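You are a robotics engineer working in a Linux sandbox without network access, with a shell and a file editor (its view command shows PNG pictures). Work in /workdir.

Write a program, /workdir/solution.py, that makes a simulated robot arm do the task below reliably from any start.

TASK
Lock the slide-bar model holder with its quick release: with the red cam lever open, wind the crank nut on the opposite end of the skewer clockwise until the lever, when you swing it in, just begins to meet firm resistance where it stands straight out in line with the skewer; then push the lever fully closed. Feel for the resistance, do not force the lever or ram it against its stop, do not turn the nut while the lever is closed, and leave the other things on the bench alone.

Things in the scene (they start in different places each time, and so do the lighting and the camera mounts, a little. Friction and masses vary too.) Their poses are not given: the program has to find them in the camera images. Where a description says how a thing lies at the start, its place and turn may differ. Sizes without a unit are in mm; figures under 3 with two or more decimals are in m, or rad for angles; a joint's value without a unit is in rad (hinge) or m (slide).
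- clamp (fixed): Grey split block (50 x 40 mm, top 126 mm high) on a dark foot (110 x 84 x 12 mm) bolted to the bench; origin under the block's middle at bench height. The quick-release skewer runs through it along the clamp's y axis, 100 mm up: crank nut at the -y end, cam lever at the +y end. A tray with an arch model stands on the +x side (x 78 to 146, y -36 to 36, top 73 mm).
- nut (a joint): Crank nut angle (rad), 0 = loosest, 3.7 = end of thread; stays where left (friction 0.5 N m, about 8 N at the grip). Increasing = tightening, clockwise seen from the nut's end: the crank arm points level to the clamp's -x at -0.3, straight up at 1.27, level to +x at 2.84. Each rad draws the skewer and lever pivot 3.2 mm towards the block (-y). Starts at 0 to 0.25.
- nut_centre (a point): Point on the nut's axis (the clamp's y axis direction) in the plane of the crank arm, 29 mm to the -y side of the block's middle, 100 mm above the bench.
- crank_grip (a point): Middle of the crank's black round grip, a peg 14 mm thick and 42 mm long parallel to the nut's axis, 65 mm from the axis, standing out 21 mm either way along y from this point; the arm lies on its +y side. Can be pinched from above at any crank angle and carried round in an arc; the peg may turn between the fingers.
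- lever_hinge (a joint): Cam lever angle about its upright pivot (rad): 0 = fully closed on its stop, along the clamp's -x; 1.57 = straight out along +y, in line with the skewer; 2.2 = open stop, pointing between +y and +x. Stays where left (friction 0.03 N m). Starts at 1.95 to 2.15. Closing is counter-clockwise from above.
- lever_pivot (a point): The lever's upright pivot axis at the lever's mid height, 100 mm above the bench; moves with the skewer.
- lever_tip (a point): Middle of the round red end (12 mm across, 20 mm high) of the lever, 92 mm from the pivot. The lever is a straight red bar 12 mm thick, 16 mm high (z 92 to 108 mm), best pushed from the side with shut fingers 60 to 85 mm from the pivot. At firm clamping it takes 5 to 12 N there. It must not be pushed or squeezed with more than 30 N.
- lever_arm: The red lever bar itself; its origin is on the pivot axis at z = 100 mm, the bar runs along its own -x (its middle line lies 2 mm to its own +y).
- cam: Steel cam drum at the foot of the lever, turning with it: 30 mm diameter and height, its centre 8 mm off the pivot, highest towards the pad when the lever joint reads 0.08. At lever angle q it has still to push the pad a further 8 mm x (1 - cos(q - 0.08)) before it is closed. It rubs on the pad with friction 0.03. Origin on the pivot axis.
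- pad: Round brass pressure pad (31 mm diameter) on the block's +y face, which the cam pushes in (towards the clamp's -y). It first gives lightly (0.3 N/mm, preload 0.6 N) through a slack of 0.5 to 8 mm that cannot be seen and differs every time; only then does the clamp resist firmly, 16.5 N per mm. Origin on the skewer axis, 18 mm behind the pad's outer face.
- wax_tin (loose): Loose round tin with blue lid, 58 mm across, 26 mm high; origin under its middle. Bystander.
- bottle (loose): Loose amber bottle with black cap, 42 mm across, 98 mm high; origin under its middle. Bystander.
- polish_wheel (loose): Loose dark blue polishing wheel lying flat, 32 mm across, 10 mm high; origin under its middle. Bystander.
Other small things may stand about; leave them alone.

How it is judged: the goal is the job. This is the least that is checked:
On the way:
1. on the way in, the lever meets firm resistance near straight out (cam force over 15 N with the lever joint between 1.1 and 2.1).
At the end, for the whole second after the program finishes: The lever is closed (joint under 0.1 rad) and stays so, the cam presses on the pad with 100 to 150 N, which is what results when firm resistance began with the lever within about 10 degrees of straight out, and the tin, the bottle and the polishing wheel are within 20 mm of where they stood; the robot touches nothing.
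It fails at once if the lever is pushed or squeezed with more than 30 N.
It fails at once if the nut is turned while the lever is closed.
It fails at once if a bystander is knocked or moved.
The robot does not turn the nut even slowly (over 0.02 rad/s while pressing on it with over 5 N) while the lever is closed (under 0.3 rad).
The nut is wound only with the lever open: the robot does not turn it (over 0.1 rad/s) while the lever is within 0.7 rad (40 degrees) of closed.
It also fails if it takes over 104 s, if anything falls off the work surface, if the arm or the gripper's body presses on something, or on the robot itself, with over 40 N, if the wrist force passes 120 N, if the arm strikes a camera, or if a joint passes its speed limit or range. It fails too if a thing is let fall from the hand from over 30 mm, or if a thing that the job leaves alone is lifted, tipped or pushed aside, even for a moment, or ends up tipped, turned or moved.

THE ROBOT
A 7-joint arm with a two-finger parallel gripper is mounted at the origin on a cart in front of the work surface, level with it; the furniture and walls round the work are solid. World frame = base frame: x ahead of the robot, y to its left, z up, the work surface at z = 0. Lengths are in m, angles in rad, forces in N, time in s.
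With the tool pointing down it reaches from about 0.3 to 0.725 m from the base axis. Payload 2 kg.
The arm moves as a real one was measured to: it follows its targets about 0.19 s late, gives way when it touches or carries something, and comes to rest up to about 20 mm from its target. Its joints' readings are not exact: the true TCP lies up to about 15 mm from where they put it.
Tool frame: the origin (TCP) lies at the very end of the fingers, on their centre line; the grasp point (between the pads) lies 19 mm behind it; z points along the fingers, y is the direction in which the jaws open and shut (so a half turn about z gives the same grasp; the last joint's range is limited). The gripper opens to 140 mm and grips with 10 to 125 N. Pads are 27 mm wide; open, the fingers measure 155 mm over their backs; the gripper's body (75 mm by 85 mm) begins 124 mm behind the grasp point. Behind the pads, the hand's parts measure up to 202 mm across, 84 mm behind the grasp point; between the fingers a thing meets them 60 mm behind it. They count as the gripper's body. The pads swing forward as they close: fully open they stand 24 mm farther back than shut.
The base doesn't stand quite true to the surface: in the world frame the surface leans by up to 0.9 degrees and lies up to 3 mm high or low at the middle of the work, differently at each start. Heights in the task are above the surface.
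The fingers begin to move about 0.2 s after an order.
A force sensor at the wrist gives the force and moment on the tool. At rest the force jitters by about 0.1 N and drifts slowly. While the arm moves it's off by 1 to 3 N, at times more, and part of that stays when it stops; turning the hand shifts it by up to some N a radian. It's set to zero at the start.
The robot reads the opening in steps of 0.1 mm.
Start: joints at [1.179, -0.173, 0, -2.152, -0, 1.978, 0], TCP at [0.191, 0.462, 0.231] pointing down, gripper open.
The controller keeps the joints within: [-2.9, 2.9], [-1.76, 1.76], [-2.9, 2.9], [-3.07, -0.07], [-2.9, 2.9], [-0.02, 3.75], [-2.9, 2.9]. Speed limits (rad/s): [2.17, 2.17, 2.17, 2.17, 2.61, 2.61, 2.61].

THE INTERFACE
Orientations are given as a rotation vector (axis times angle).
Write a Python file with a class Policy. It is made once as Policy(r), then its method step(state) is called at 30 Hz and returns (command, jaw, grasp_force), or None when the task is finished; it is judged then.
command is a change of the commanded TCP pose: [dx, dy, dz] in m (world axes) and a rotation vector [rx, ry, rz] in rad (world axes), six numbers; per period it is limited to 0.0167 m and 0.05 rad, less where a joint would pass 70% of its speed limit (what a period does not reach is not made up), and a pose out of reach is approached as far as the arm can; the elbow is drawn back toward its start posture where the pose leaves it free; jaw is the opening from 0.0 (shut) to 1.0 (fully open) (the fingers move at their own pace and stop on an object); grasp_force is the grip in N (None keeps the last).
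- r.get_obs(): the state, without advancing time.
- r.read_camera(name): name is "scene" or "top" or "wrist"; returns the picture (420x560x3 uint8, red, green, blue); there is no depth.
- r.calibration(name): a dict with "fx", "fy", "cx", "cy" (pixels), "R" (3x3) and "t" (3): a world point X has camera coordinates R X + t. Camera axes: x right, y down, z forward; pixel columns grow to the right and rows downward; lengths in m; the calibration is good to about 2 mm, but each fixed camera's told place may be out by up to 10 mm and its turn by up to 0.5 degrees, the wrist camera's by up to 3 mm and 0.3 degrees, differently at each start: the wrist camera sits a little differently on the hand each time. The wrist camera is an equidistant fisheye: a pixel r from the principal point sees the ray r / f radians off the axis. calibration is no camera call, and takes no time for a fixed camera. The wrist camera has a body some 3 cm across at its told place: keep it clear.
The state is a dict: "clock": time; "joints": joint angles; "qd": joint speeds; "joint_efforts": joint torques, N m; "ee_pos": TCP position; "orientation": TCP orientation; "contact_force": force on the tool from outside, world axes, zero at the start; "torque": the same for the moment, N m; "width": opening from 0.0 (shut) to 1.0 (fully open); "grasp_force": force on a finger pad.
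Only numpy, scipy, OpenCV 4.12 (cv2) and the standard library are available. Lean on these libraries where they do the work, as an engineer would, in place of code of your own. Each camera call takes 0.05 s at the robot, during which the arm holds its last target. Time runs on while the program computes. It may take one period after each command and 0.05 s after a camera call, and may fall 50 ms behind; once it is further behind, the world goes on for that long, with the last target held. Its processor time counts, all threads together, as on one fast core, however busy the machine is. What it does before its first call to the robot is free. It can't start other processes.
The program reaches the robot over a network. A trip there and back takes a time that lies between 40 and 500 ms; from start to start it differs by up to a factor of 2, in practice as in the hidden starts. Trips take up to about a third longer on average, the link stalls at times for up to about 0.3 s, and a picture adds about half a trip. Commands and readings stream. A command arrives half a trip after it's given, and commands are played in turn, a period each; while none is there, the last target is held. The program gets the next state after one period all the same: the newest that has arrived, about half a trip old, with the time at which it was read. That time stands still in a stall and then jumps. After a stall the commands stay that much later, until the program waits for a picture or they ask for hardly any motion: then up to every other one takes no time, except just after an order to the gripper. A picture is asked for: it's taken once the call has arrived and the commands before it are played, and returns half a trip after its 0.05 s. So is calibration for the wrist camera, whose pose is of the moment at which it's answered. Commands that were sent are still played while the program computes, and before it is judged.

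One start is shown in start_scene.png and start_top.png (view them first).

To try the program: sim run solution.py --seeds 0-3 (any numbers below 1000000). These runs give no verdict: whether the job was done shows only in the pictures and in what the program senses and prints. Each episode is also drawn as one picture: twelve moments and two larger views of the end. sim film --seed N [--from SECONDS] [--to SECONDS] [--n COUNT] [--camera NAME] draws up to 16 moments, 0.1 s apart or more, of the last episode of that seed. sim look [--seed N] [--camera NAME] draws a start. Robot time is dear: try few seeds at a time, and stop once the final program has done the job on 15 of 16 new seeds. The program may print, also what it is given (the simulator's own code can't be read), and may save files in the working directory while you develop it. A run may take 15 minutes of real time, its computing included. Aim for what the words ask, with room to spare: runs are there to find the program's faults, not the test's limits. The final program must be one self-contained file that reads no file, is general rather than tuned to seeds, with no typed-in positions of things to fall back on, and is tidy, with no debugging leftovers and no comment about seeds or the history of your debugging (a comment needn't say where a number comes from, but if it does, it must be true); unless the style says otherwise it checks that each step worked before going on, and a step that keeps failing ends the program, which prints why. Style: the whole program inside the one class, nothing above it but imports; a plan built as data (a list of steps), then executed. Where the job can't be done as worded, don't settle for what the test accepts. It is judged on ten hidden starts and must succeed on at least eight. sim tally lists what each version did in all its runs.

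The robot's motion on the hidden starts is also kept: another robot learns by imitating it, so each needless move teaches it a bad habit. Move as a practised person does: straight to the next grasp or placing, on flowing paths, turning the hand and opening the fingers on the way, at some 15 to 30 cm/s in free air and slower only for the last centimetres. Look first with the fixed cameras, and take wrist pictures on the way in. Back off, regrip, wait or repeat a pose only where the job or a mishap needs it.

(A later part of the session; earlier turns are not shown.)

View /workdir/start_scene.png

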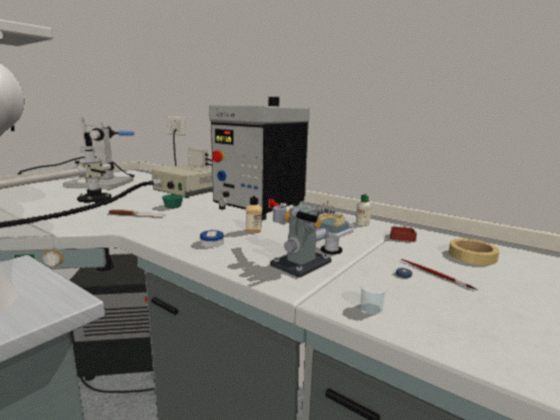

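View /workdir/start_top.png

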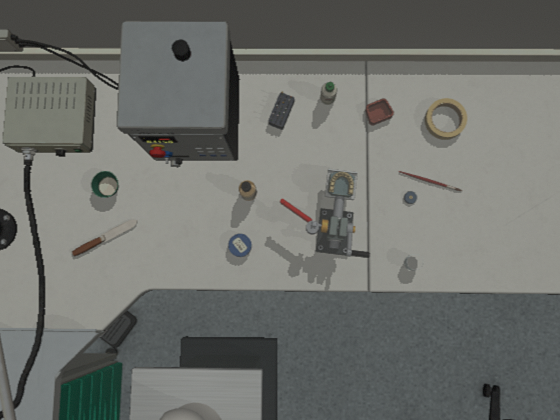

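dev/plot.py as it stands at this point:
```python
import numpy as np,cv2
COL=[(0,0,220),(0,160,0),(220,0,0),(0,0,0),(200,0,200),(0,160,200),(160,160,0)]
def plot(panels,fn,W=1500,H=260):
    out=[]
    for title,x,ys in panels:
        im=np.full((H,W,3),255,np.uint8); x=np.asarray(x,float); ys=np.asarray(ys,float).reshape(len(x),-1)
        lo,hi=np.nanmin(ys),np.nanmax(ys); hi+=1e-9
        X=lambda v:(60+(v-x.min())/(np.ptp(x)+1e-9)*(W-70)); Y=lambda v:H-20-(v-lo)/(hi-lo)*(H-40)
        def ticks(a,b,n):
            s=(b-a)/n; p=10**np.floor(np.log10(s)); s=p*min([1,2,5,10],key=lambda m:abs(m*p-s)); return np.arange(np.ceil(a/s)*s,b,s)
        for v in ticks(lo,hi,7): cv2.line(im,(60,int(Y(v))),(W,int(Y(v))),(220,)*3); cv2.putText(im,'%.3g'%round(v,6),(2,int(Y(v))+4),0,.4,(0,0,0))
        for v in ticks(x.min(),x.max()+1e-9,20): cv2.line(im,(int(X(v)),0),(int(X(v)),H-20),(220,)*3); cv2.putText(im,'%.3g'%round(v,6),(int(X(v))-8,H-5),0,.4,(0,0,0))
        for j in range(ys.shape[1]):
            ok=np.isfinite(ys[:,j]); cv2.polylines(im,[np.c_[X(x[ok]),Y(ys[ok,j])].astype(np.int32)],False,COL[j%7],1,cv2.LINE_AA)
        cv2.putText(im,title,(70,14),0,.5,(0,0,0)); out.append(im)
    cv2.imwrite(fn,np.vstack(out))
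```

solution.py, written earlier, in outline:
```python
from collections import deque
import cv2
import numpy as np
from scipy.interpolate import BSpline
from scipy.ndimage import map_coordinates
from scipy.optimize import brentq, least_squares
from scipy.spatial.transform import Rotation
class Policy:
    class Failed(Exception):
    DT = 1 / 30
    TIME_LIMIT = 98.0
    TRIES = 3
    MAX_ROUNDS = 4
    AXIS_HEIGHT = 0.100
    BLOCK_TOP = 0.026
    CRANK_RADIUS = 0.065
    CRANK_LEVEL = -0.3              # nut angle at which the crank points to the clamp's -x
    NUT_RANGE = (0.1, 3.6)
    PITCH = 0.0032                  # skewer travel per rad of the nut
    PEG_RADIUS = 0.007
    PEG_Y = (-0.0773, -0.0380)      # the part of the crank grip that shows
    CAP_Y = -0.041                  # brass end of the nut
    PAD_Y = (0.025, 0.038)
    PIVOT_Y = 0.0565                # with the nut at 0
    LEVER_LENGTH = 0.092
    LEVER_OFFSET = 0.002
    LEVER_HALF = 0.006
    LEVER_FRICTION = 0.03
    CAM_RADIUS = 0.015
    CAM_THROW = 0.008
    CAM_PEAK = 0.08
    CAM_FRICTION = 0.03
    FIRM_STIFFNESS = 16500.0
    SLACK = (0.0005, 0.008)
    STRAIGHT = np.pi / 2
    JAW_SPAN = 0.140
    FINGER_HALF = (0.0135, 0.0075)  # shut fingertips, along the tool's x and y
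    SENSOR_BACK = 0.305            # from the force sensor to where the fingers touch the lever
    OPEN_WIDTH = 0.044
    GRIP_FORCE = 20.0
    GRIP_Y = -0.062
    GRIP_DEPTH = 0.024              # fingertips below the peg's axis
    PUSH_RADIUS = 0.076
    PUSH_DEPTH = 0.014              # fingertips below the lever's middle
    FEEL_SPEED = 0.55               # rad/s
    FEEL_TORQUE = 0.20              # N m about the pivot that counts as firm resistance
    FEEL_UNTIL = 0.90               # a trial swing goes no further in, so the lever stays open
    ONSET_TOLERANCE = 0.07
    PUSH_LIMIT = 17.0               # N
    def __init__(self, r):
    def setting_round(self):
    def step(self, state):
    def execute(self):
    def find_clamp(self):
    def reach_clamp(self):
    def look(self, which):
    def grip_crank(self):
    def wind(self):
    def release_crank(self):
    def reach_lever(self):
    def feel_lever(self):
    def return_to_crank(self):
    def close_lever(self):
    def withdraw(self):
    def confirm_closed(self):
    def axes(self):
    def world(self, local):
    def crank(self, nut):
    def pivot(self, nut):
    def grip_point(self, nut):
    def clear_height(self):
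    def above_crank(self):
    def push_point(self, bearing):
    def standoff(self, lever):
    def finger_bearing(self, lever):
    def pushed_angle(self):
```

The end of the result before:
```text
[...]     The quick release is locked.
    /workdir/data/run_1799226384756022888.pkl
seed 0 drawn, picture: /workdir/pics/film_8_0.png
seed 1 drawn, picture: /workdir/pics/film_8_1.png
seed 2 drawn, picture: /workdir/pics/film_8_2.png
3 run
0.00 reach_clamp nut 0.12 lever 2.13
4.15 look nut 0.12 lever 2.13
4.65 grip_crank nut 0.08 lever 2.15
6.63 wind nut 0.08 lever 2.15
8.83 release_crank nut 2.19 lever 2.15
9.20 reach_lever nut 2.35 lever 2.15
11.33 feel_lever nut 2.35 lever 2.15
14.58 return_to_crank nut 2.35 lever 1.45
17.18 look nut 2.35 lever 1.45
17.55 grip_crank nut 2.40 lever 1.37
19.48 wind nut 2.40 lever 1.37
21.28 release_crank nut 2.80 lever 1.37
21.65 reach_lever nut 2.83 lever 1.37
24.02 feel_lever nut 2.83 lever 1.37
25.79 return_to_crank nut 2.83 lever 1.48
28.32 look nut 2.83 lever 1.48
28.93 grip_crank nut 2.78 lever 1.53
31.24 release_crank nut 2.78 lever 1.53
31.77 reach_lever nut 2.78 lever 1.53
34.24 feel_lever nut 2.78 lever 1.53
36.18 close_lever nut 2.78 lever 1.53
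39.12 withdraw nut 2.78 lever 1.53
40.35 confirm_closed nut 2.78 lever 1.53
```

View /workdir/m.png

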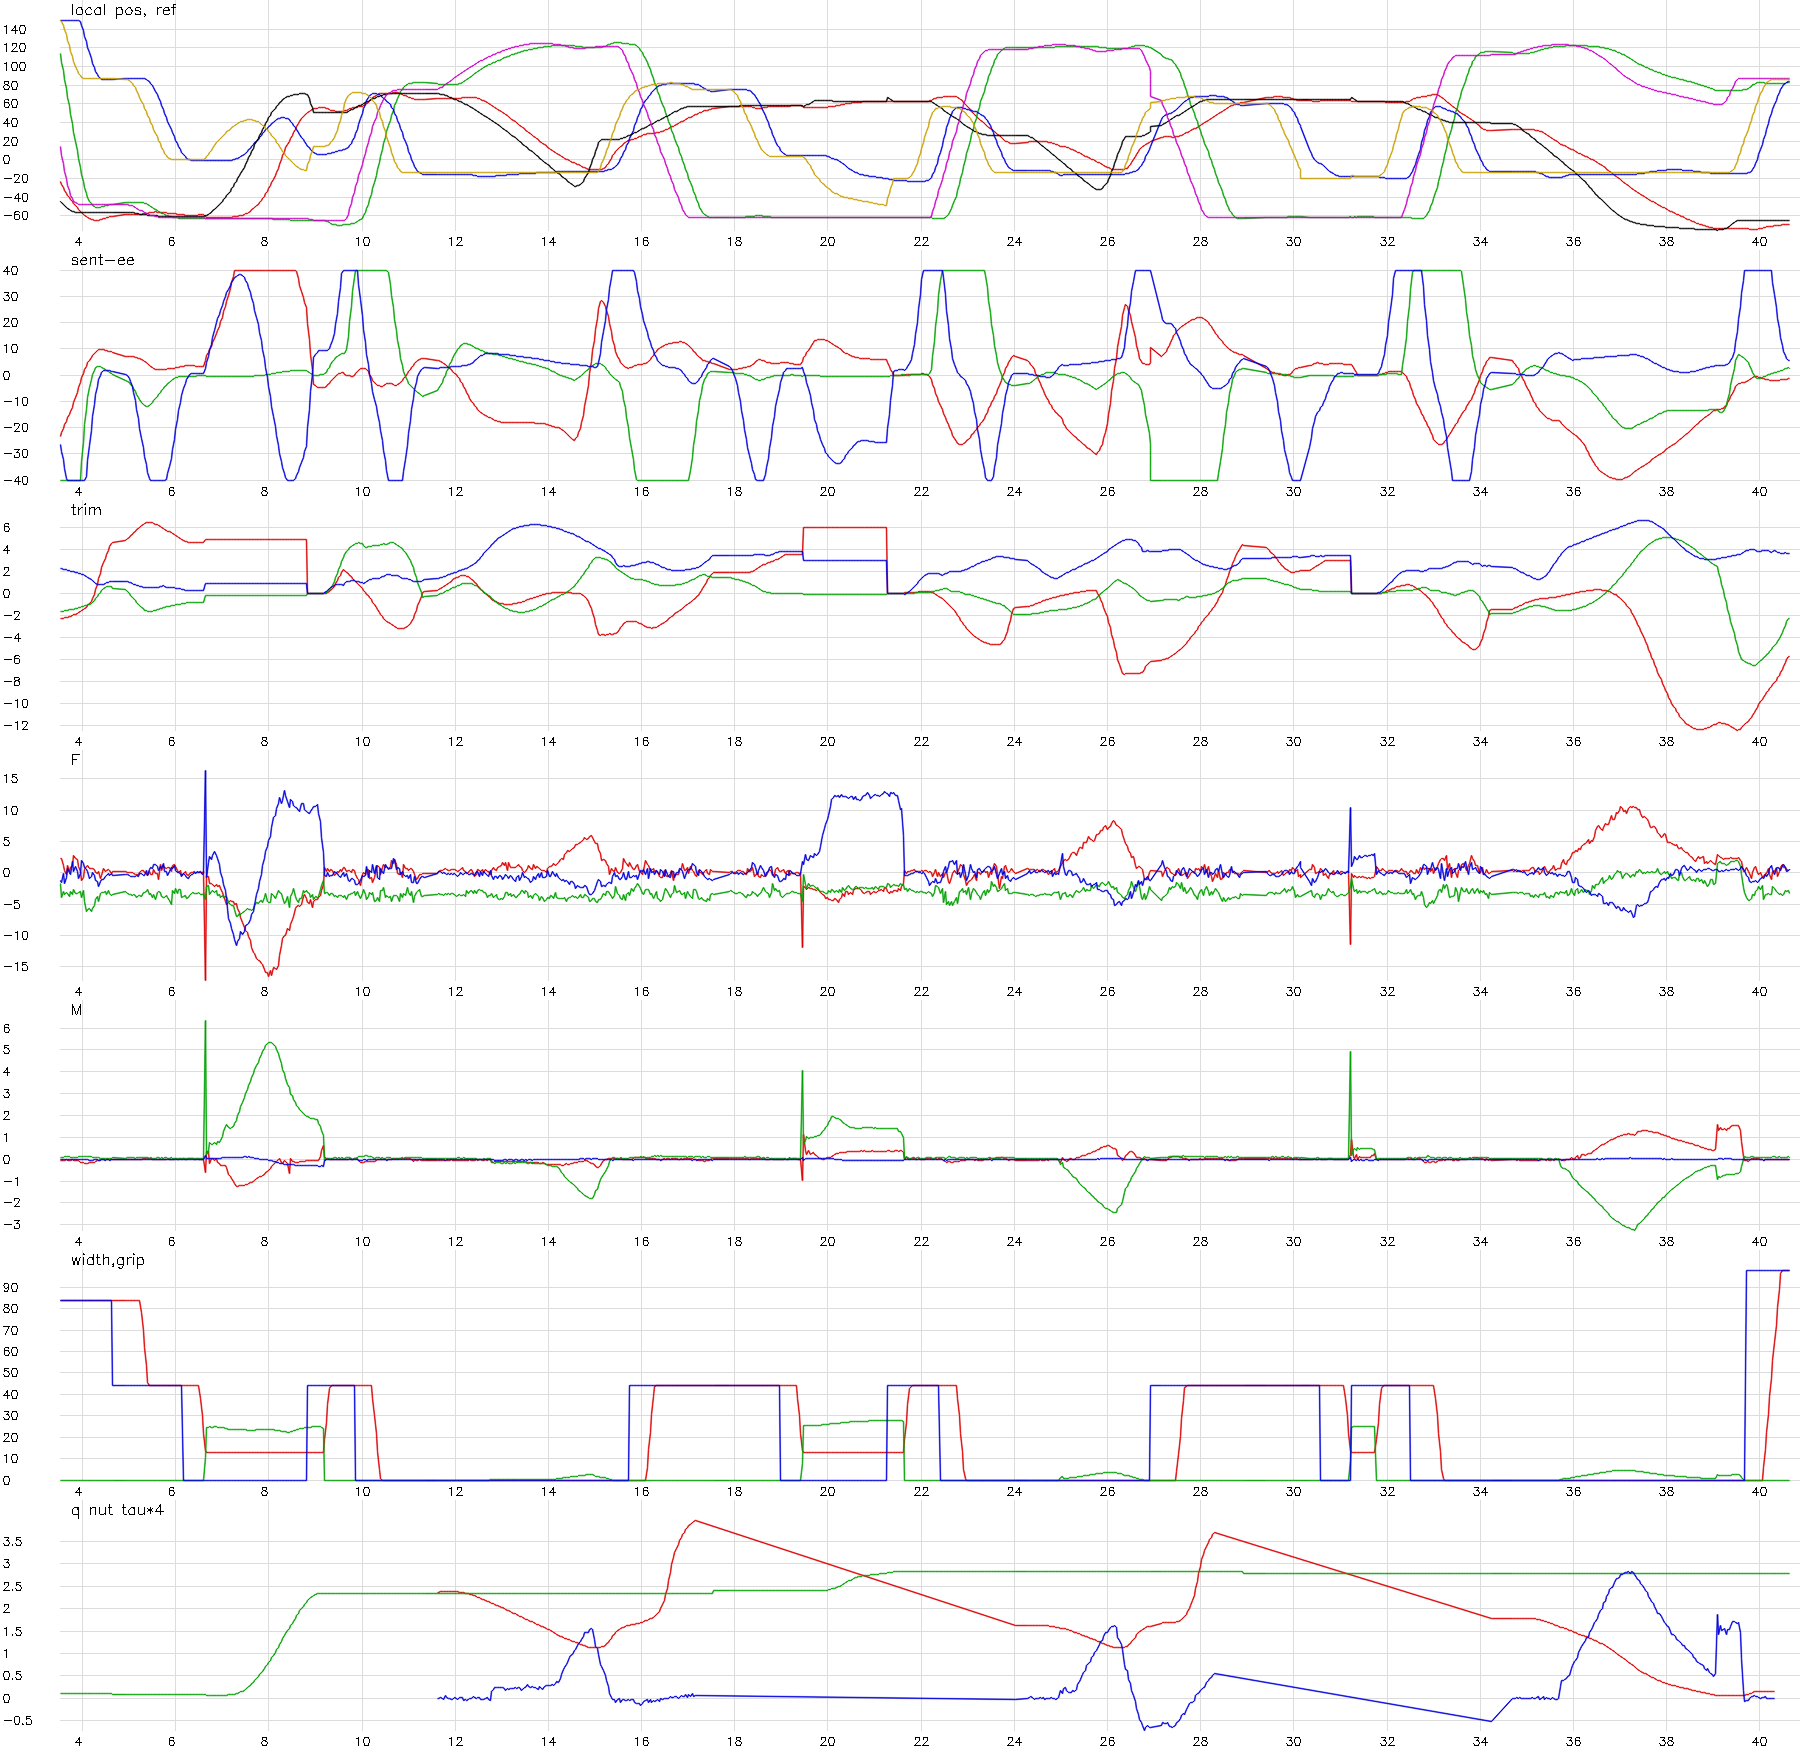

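```bash
cd /workdir; cat > dev/f.py <<'E'
import pickle,glob,sys,cv2; sys.path.insert(0,'dev');sys.path.insert(0,'.')
from plot import *
from solution import Policy
from scipy.spatial.transform import Rotation as Ro
np.set_printoptions(precision=4,suppress=True,linewidth=170)
class R:
    def __init__(s,st): s.st=st
    def get_obs(s): return s.st
def cam(pic):
    m=pic['mount']; st=pic['st']; Rm=m['R']@Ro.from_rotvec(st['orientation']).as_matrix().T
    return dict(m,R=Rm,t=m['t']-Rm@st['ee_pos'])
if __name__=='__main__':
  ims=[]
  for f in sys.argv[1:]:
    log,pics,cals,fits=pickle.load(open(f,'rb')); p=Policy(R(log[0]))
    for i,pic in enumerate(pics):
        if pic['name']!='wrist': continue
        c=cam(pic); ff=[x for x in fits if x[0]==i]
        pose=max(ff,key=lambda x:sum(x[2][1].values()))[2][0] if ff else np.r_[pic['prior'][0],pic['prior'][1:]]
        M=p.model(pose,c); im=cv2.resize(pic['im'][...,::-1],None,fx=2,fy=2,interpolation=cv2.INTER_CUBIC)
        for P in M.values(): cv2.polylines(im,[cv2.convexHull((P*2+1).astype(np.int32))],True,(0,255,0))
        u=int(np.clip(M['pad'][:,0].mean()*2-(230 if pose[5]<.5 else 150),0,1120-360)); v=int(np.clip(min(P[:,1].min() for P in M.values())*2-20,0,840-560))
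        im=im[v:v+560,u:u+360].copy(); cv2.putText(im,pic['tag'],(5,15),0,.5,(255,0,0)); ims.append(im)
  while len(ims)%5: ims.append(0*ims[0])
  cv2.imwrite('m.png',np.vstack([np.hstack(ims[i:i+5]) for i in range(0,len(ims),5)]))
E
python3 dev/f.py $(ls data/run* | tail -3)
```

View /workdir/m.png

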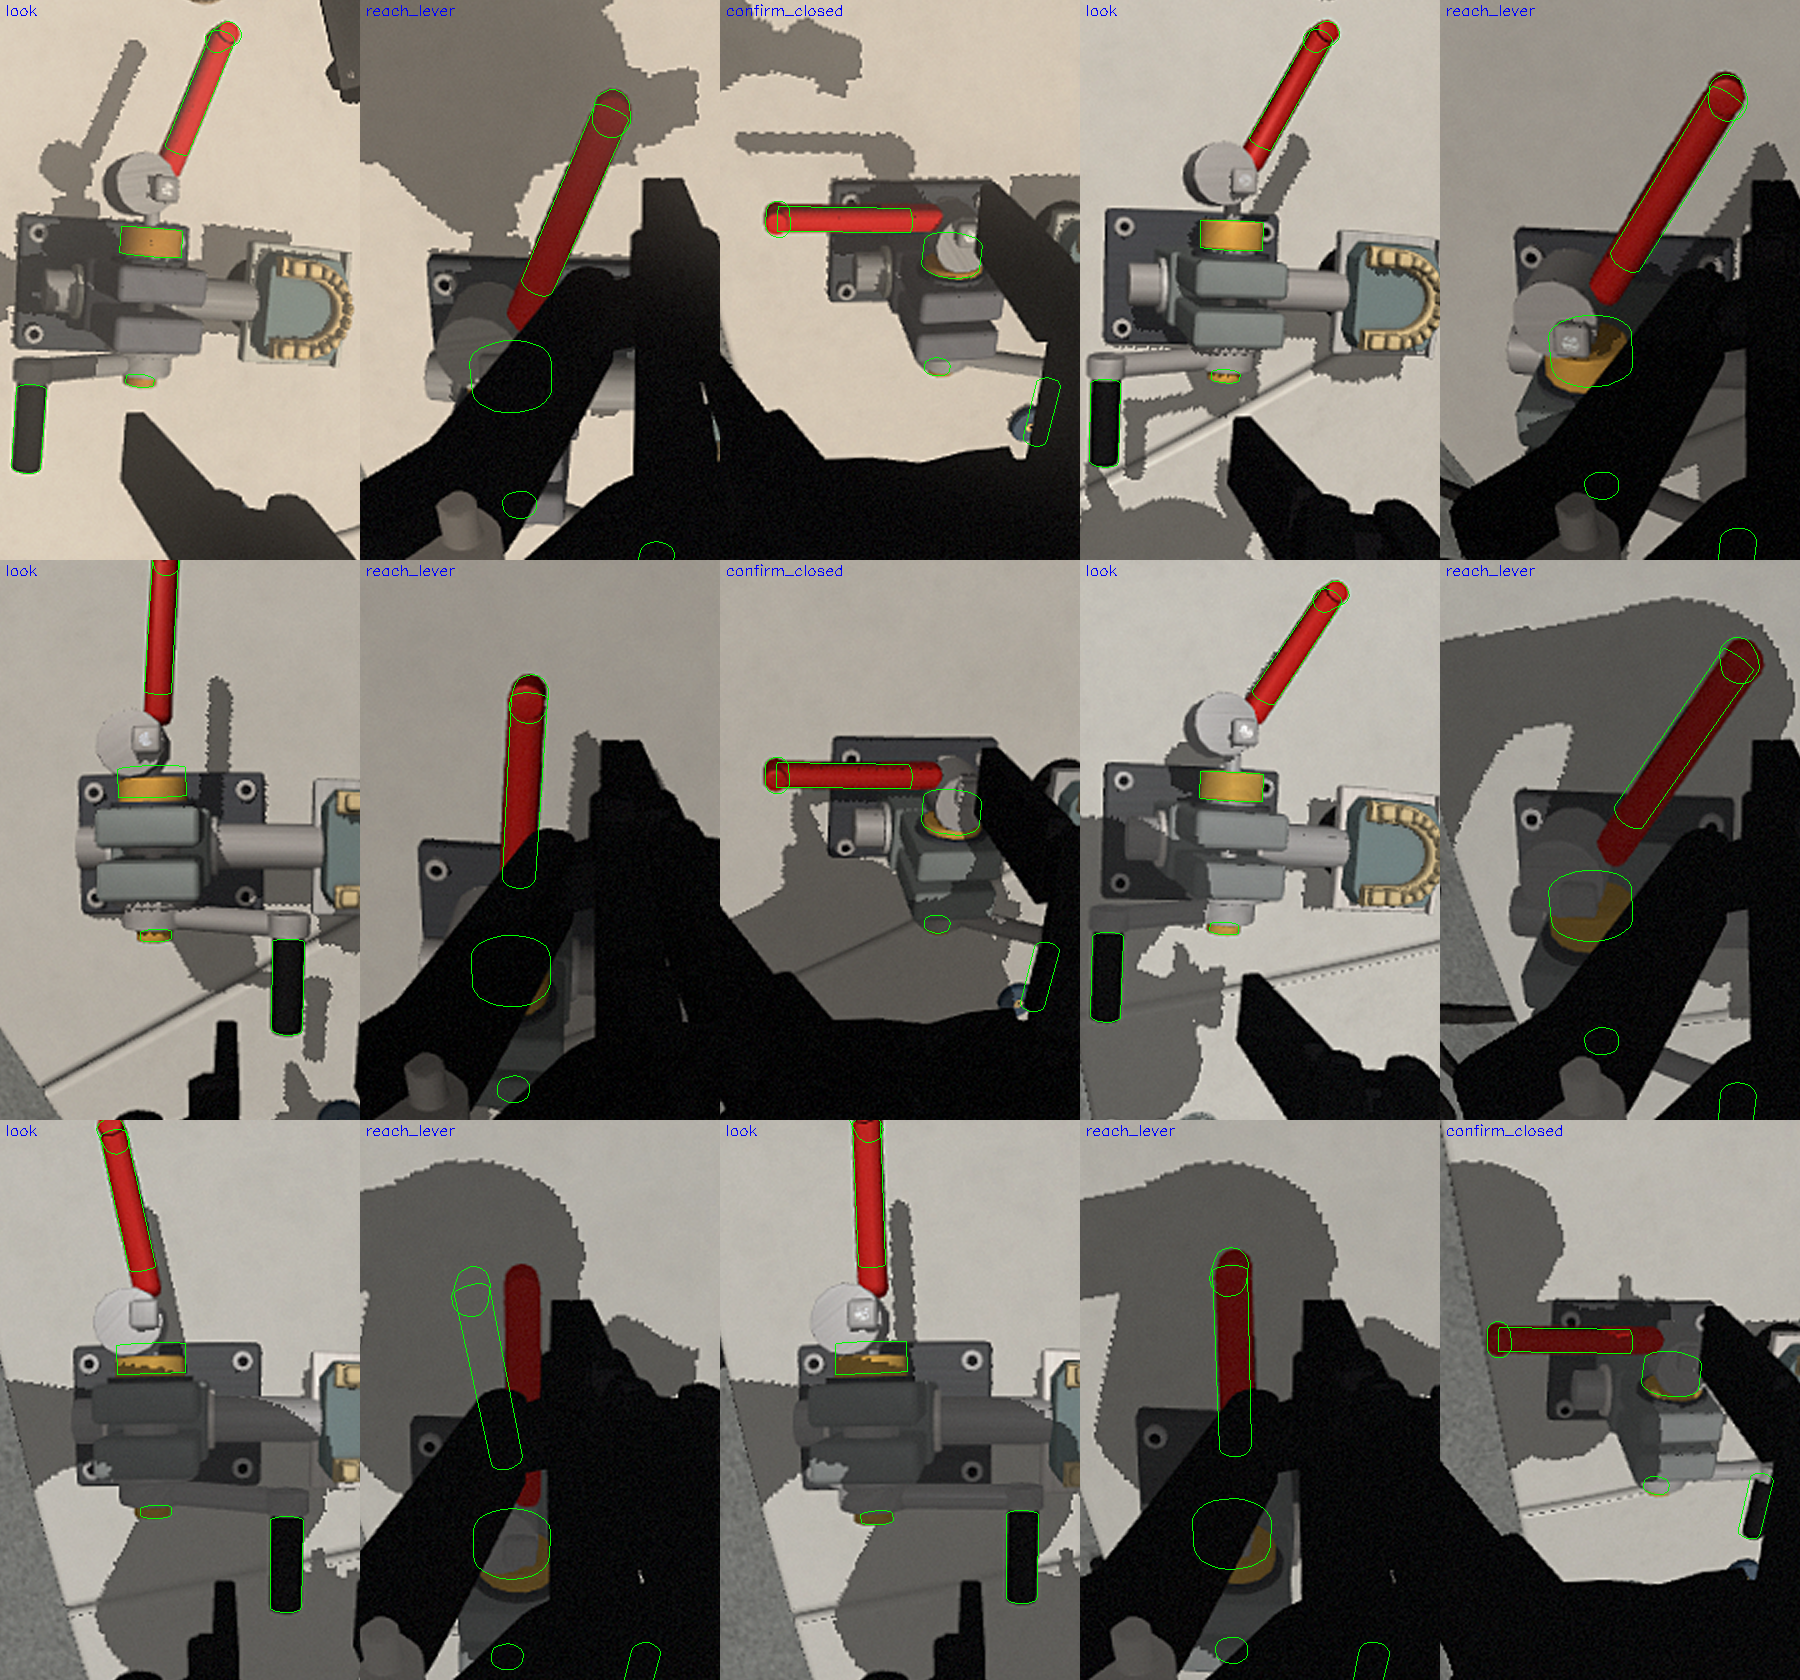

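```bash
cd /workdir; cat > dev/g.py <<'E'
import pickle,glob,sys,cv2,itertools; sys.path.insert(0,'dev');sys.path.insert(0,'.')
from plot import *
from solution import Policy
from scipy.spatial.transform import Rotation as Ro
np.set_printoptions(precision=3,suppress=True,linewidth=170)
P=[]
for f in sys.argv[1:]:
    log,pics,cals,fits=pickle.load(open(f,'rb'))
    for k,G in itertools.groupby(log,lambda l:l['tag'] in('feel_lever','close_lever')):
        if not k: continue
        L=[l for l in G if np.isfinite(l['q'])]; g=lambda k:np.array([l[k] for l in L]); q=g('q');tau=g('tau')
        A=Ro.from_euler('z',L[0]['heading']).inv(); M=A.apply(g('torque')-L[-1]['zero']); F=np.c_[-M[:,1],M[:,0]]/.305
        i=np.argmax(tau>.03); print(f[-10:],'vis %.3f contact %.3f end q %.3f peak %.3f at %.2f'%(L[0]['lever'],q[i],q[-1],tau[q>.3].max(),q[np.argmax(tau*(q>.3))]))
        if L[-1]['tag']=='close_lever':
            m=(q>.4)&(q<1.3); print('  contact pt',np.linalg.lstsq(np.c_[F[m,1],-F[m,0]],M[m,2],rcond=None)[0]*1e3, 'z',A.apply(g('ee_pos')-L[0]['origin'])[[i,-1]]*1e3)
            P.append((f[-10:]+' tau, model, 5Mz, -Fz/20',q,np.c_[tau,.06+np.maximum(132*(np.cos(q-.08)-np.cos(1.49)),0)*(.008*np.sin(q-.08)+.03*(.015+.008*np.cos(q-.08))),5*M[:,2],-g('contact_force')[:,2]/20]))
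plot(P,'m.png',H=400)
E
python3 dev/g.py $(ls data/run* | tail -3)
```

View /workdir/m.png

```text
261669.pkl vis 1.951 contact 1.963 end q 0.063 peak 0.632 at 0.83
  contact pt [ 1.144 -5.933] z [[ 48.146 113.659 -16.505]
 [-74.034  75.573 -15.815]]
022888.pkl vis 2.097 contact 2.050 end q 1.487 peak 0.255 at 1.49
022888.pkl vis 1.623 contact 1.615 end q 0.076 peak 0.702 at 0.82
  contact pt [-0.652 -2.324] z [[ 19.208 126.451 -16.146]
 [-71.811  76.742 -11.275]]
951650.pkl vis 2.149 contact 2.124 end q 1.264 peak 0.268 at 1.26
951650.pkl vis 1.369 contact 1.559 end q 1.289 peak 0.269 at 1.29
951650.pkl vis 1.535 contact 1.592 end q 0.066 peak 0.707 at 0.76
  contact pt [ 3.05  -5.082] z [[ 17.01  121.998 -18.914]
 [-73.801  74.583 -14.422]]
```

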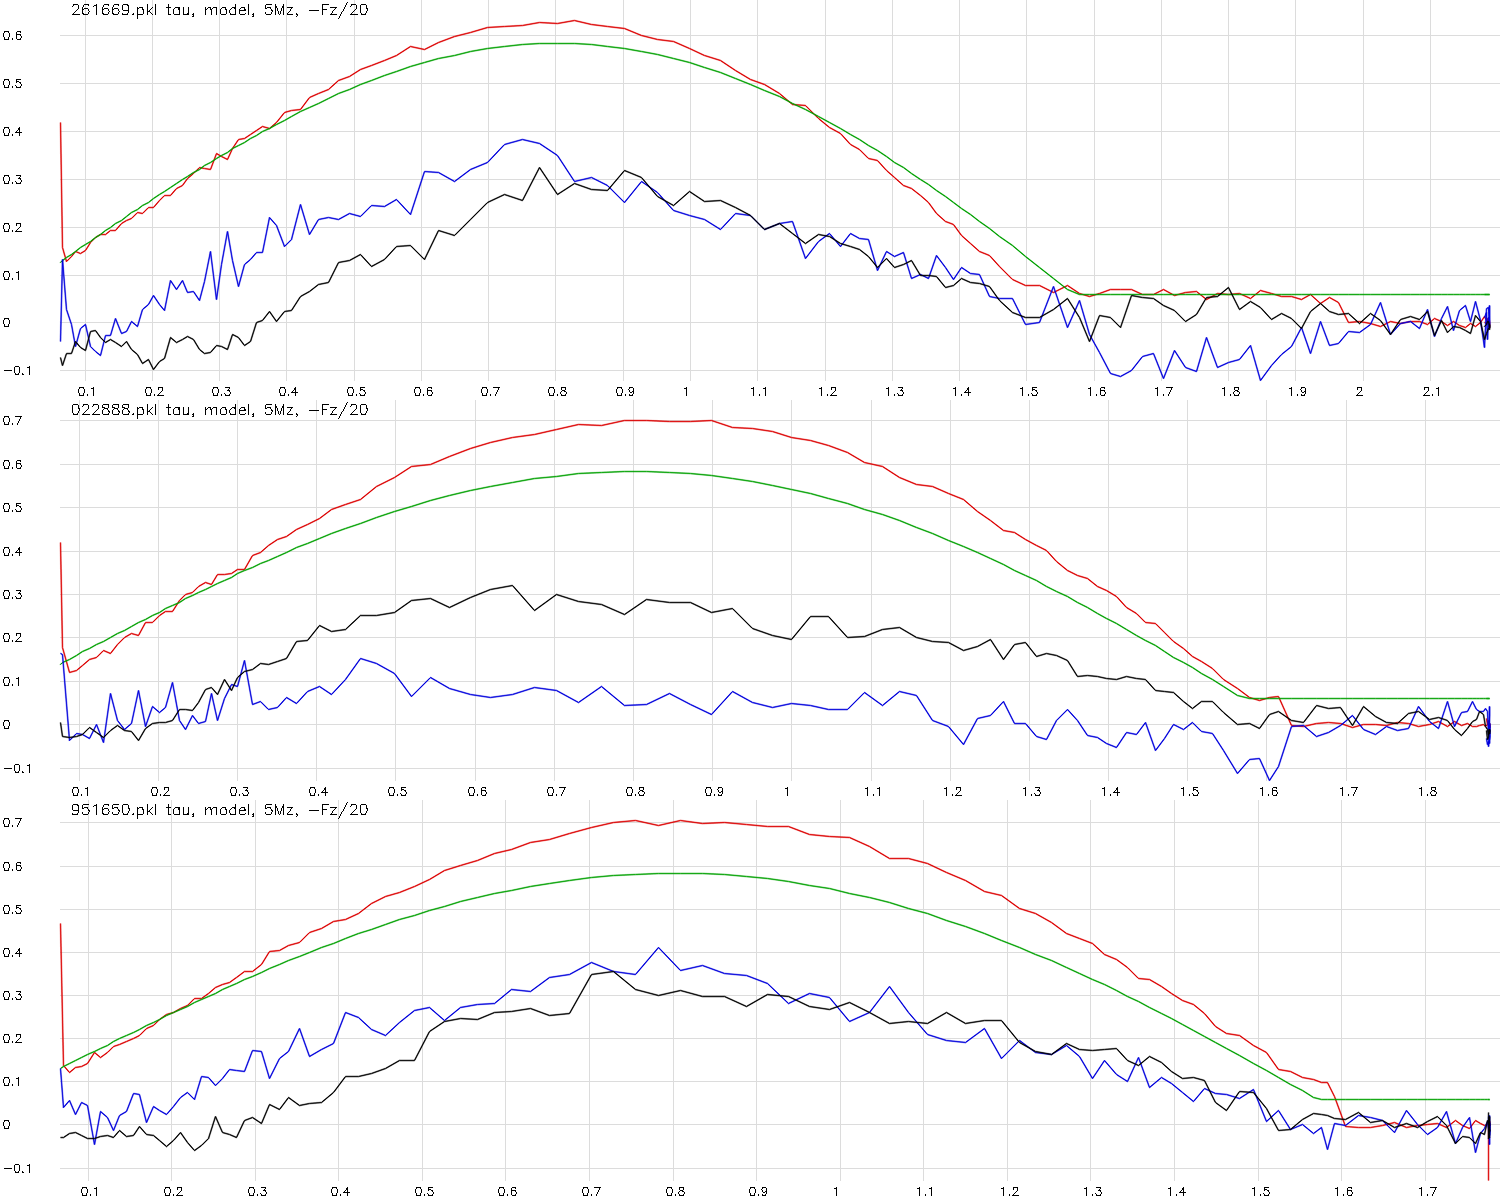

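```bash
cd /workdir; cat > dev/h.py <<'E'
import pickle,glob,sys,cv2,itertools; sys.path.insert(0,'dev');sys.path.insert(0,'.')
from plot import *
from scipy.optimize import brentq,least_squares
from scipy.spatial.transform import Rotation as Ro
np.set_printoptions(precision=3,suppress=True,linewidth=170)
P=[]
def model(q,q0,f0): return f0+np.maximum(132*(np.cos(q-.08)-np.cos(q0-.08)),0)*(.008*np.sin(q-.08)+.03*(.015+.008*np.cos(q-.08)))
for f in sys.argv[1:]:
    log,pics,cals,fits=pickle.load(open(f,'rb'))
    for k,G in itertools.groupby(log,lambda l:l['tag'] in('feel_lever','close_lever')):
        if not k: continue
        L=[l for l in G if np.isfinite(l['q'])]; g=lambda k:np.array([l[k] for l in L])
        A=Ro.from_euler('z',L[0]['heading']).inv(); R=Ro.from_rotvec(g('orientation')); al=A.apply(R.apply([0,0,1]))
        M=A.apply(g('torque')-g('torque')[8:16].mean(0)); Fs=A.apply(g('contact_force')-g('contact_force')[4:20].mean(0))
        X=A.apply(g('ee_pos')+R.apply([0.0045,0,-.014])-L[0]['origin'])-[0,.0565-.0032*L[0]['nut'],0]
        q=np.array([brentq(lambda q:x*np.sin(q)+y*np.cos(q)-.008-.0135*abs(np.cos(q))-.0075*abs(np.sin(q)),-.5,np.arctan2(x,y)+1.57) for x,y,_ in X])
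        C=np.c_[-.0075+0*q,-.0135*np.sign(np.cos(q)),0*q]
        F0=np.cross(M,al)/.305
        M2=M-np.cross(C,np.c_[0*q,0*q,Fs[:,2]]); F=np.cross(M2,al)/.305; F+=al*((Fs[:,2]-F[:,2])/al[:,2])[:,None]
        T=lambda F:-np.cross(X+C,F)[:,2]
        tau=T(F); i=np.argmax(tau>.03)
        m=(np.arange(len(q))>i)&(q>.1)
        Tm=-np.cross(X,F0)[:,2]+(M*al).sum(1)
        r=least_squares(lambda p:(p[1]*model(q,p[0],0)+.06-tau)[m],[1.5,1]); r1=least_squares(lambda p:(model(q,p[0],.06)-tau)[m&(tau<.27)&(q>.8)],[q[m][tau[m]>.12][0]+.05])
        print(f[-10:],'vis %.3f contact %.3f end %.3f'%(L[0]['lever'],(q[i]+q[i-1])/2,q[-1]),'q0,gain',r.x,'early',r1.x,'L',(M2[:,1]@M2[:,1])/(M2[:,1]@Fs[:,0])/-1)
        if L[-1]['tag']=='close_lever': P.append((f[-10:]+' tau, model, F sensor, simple, with Mz',q,np.c_[tau,model(q,r1.x[0],.06),T(Fs),T(F0),Tm]))
plot(P,'m.png',H=450)
E
python3 dev/h.py $(ls data/run* | tail -4)
```

View /workdir/m.png

```text
Traceback (most recent call last):
  File "/workdir/dev/h.py", line 16, in <module>
    q=np.array([brentq(lambda q:x*np.sin(q)+y*np.cos(q)-.008-.0135*abs(np.cos(q))-.0075*abs(np.sin(q)),-.5,np.arctan2(x,y)+1.57) for x,y,_ in X])
                ~~~~~~^^^^^^^^^^^^^^^^^^^^^^^^^^^^^^^^^^^^^^^^^^^^^^^^^^^^^^^^^^^^^^^^^^^^^^^^^^^^^^^^^^^^^^^^^^^^^^^^^^^^^^^^^^
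ValueError: f(a) and f(b) must have different signs
```

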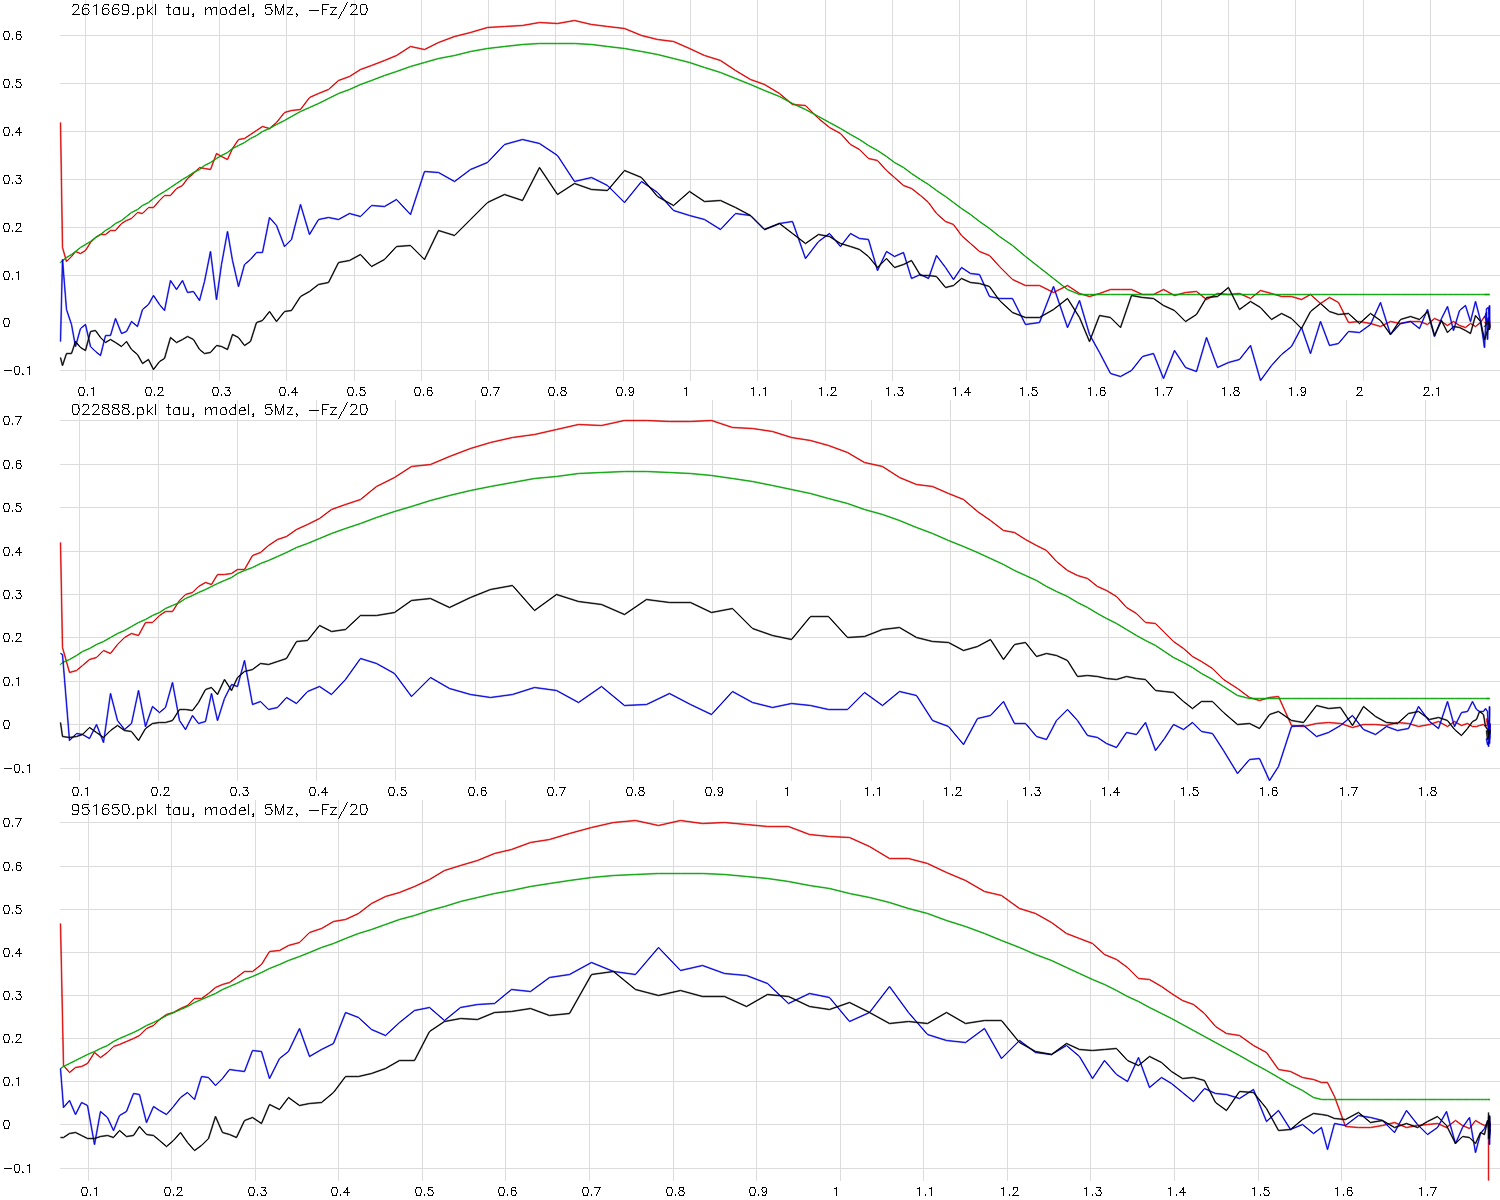

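```bash
cd /workdir; sed -i 's/,-.5,np.arctan2/,np.arctan2(x,y)+.4,np.arctan2/' dev/h.py; python3 dev/h.py $(ls data/run* | tail -4)
```

View /workdir/m.png

```text
565228.pkl vis 2.151 contact 2.164 end 0.038 q0,gain [1.455 1.042] early [1.461] L 0.31328252016840397
261669.pkl vis 1.951 contact 1.993 end 0.008 q0,gain [1.46  1.105] early [1.483] L 0.3170769653034293
022888.pkl vis 2.097 contact 2.083 end 1.482 q0,gain [1.633 0.852] early [1.619] L 0.355702541097224
022888.pkl vis 1.623 contact 1.627 end 0.019 q0,gain [1.551 1.093] early [1.567] L 0.3267688052239667
951650.pkl vis 2.149 contact 2.161 end 1.241 q0,gain [1.42  0.889] early [1.408] L 0.3801153995287745
951650.pkl vis 1.369 contact 1.566 end 1.268 q0,gain [1.568 0.966] early [1.565] L 0.3215518544306036
951650.pkl vis 1.535 contact 1.601 end 0.012 q0,gain [1.556 1.051] early [1.573] L 0.3191008609500093
```

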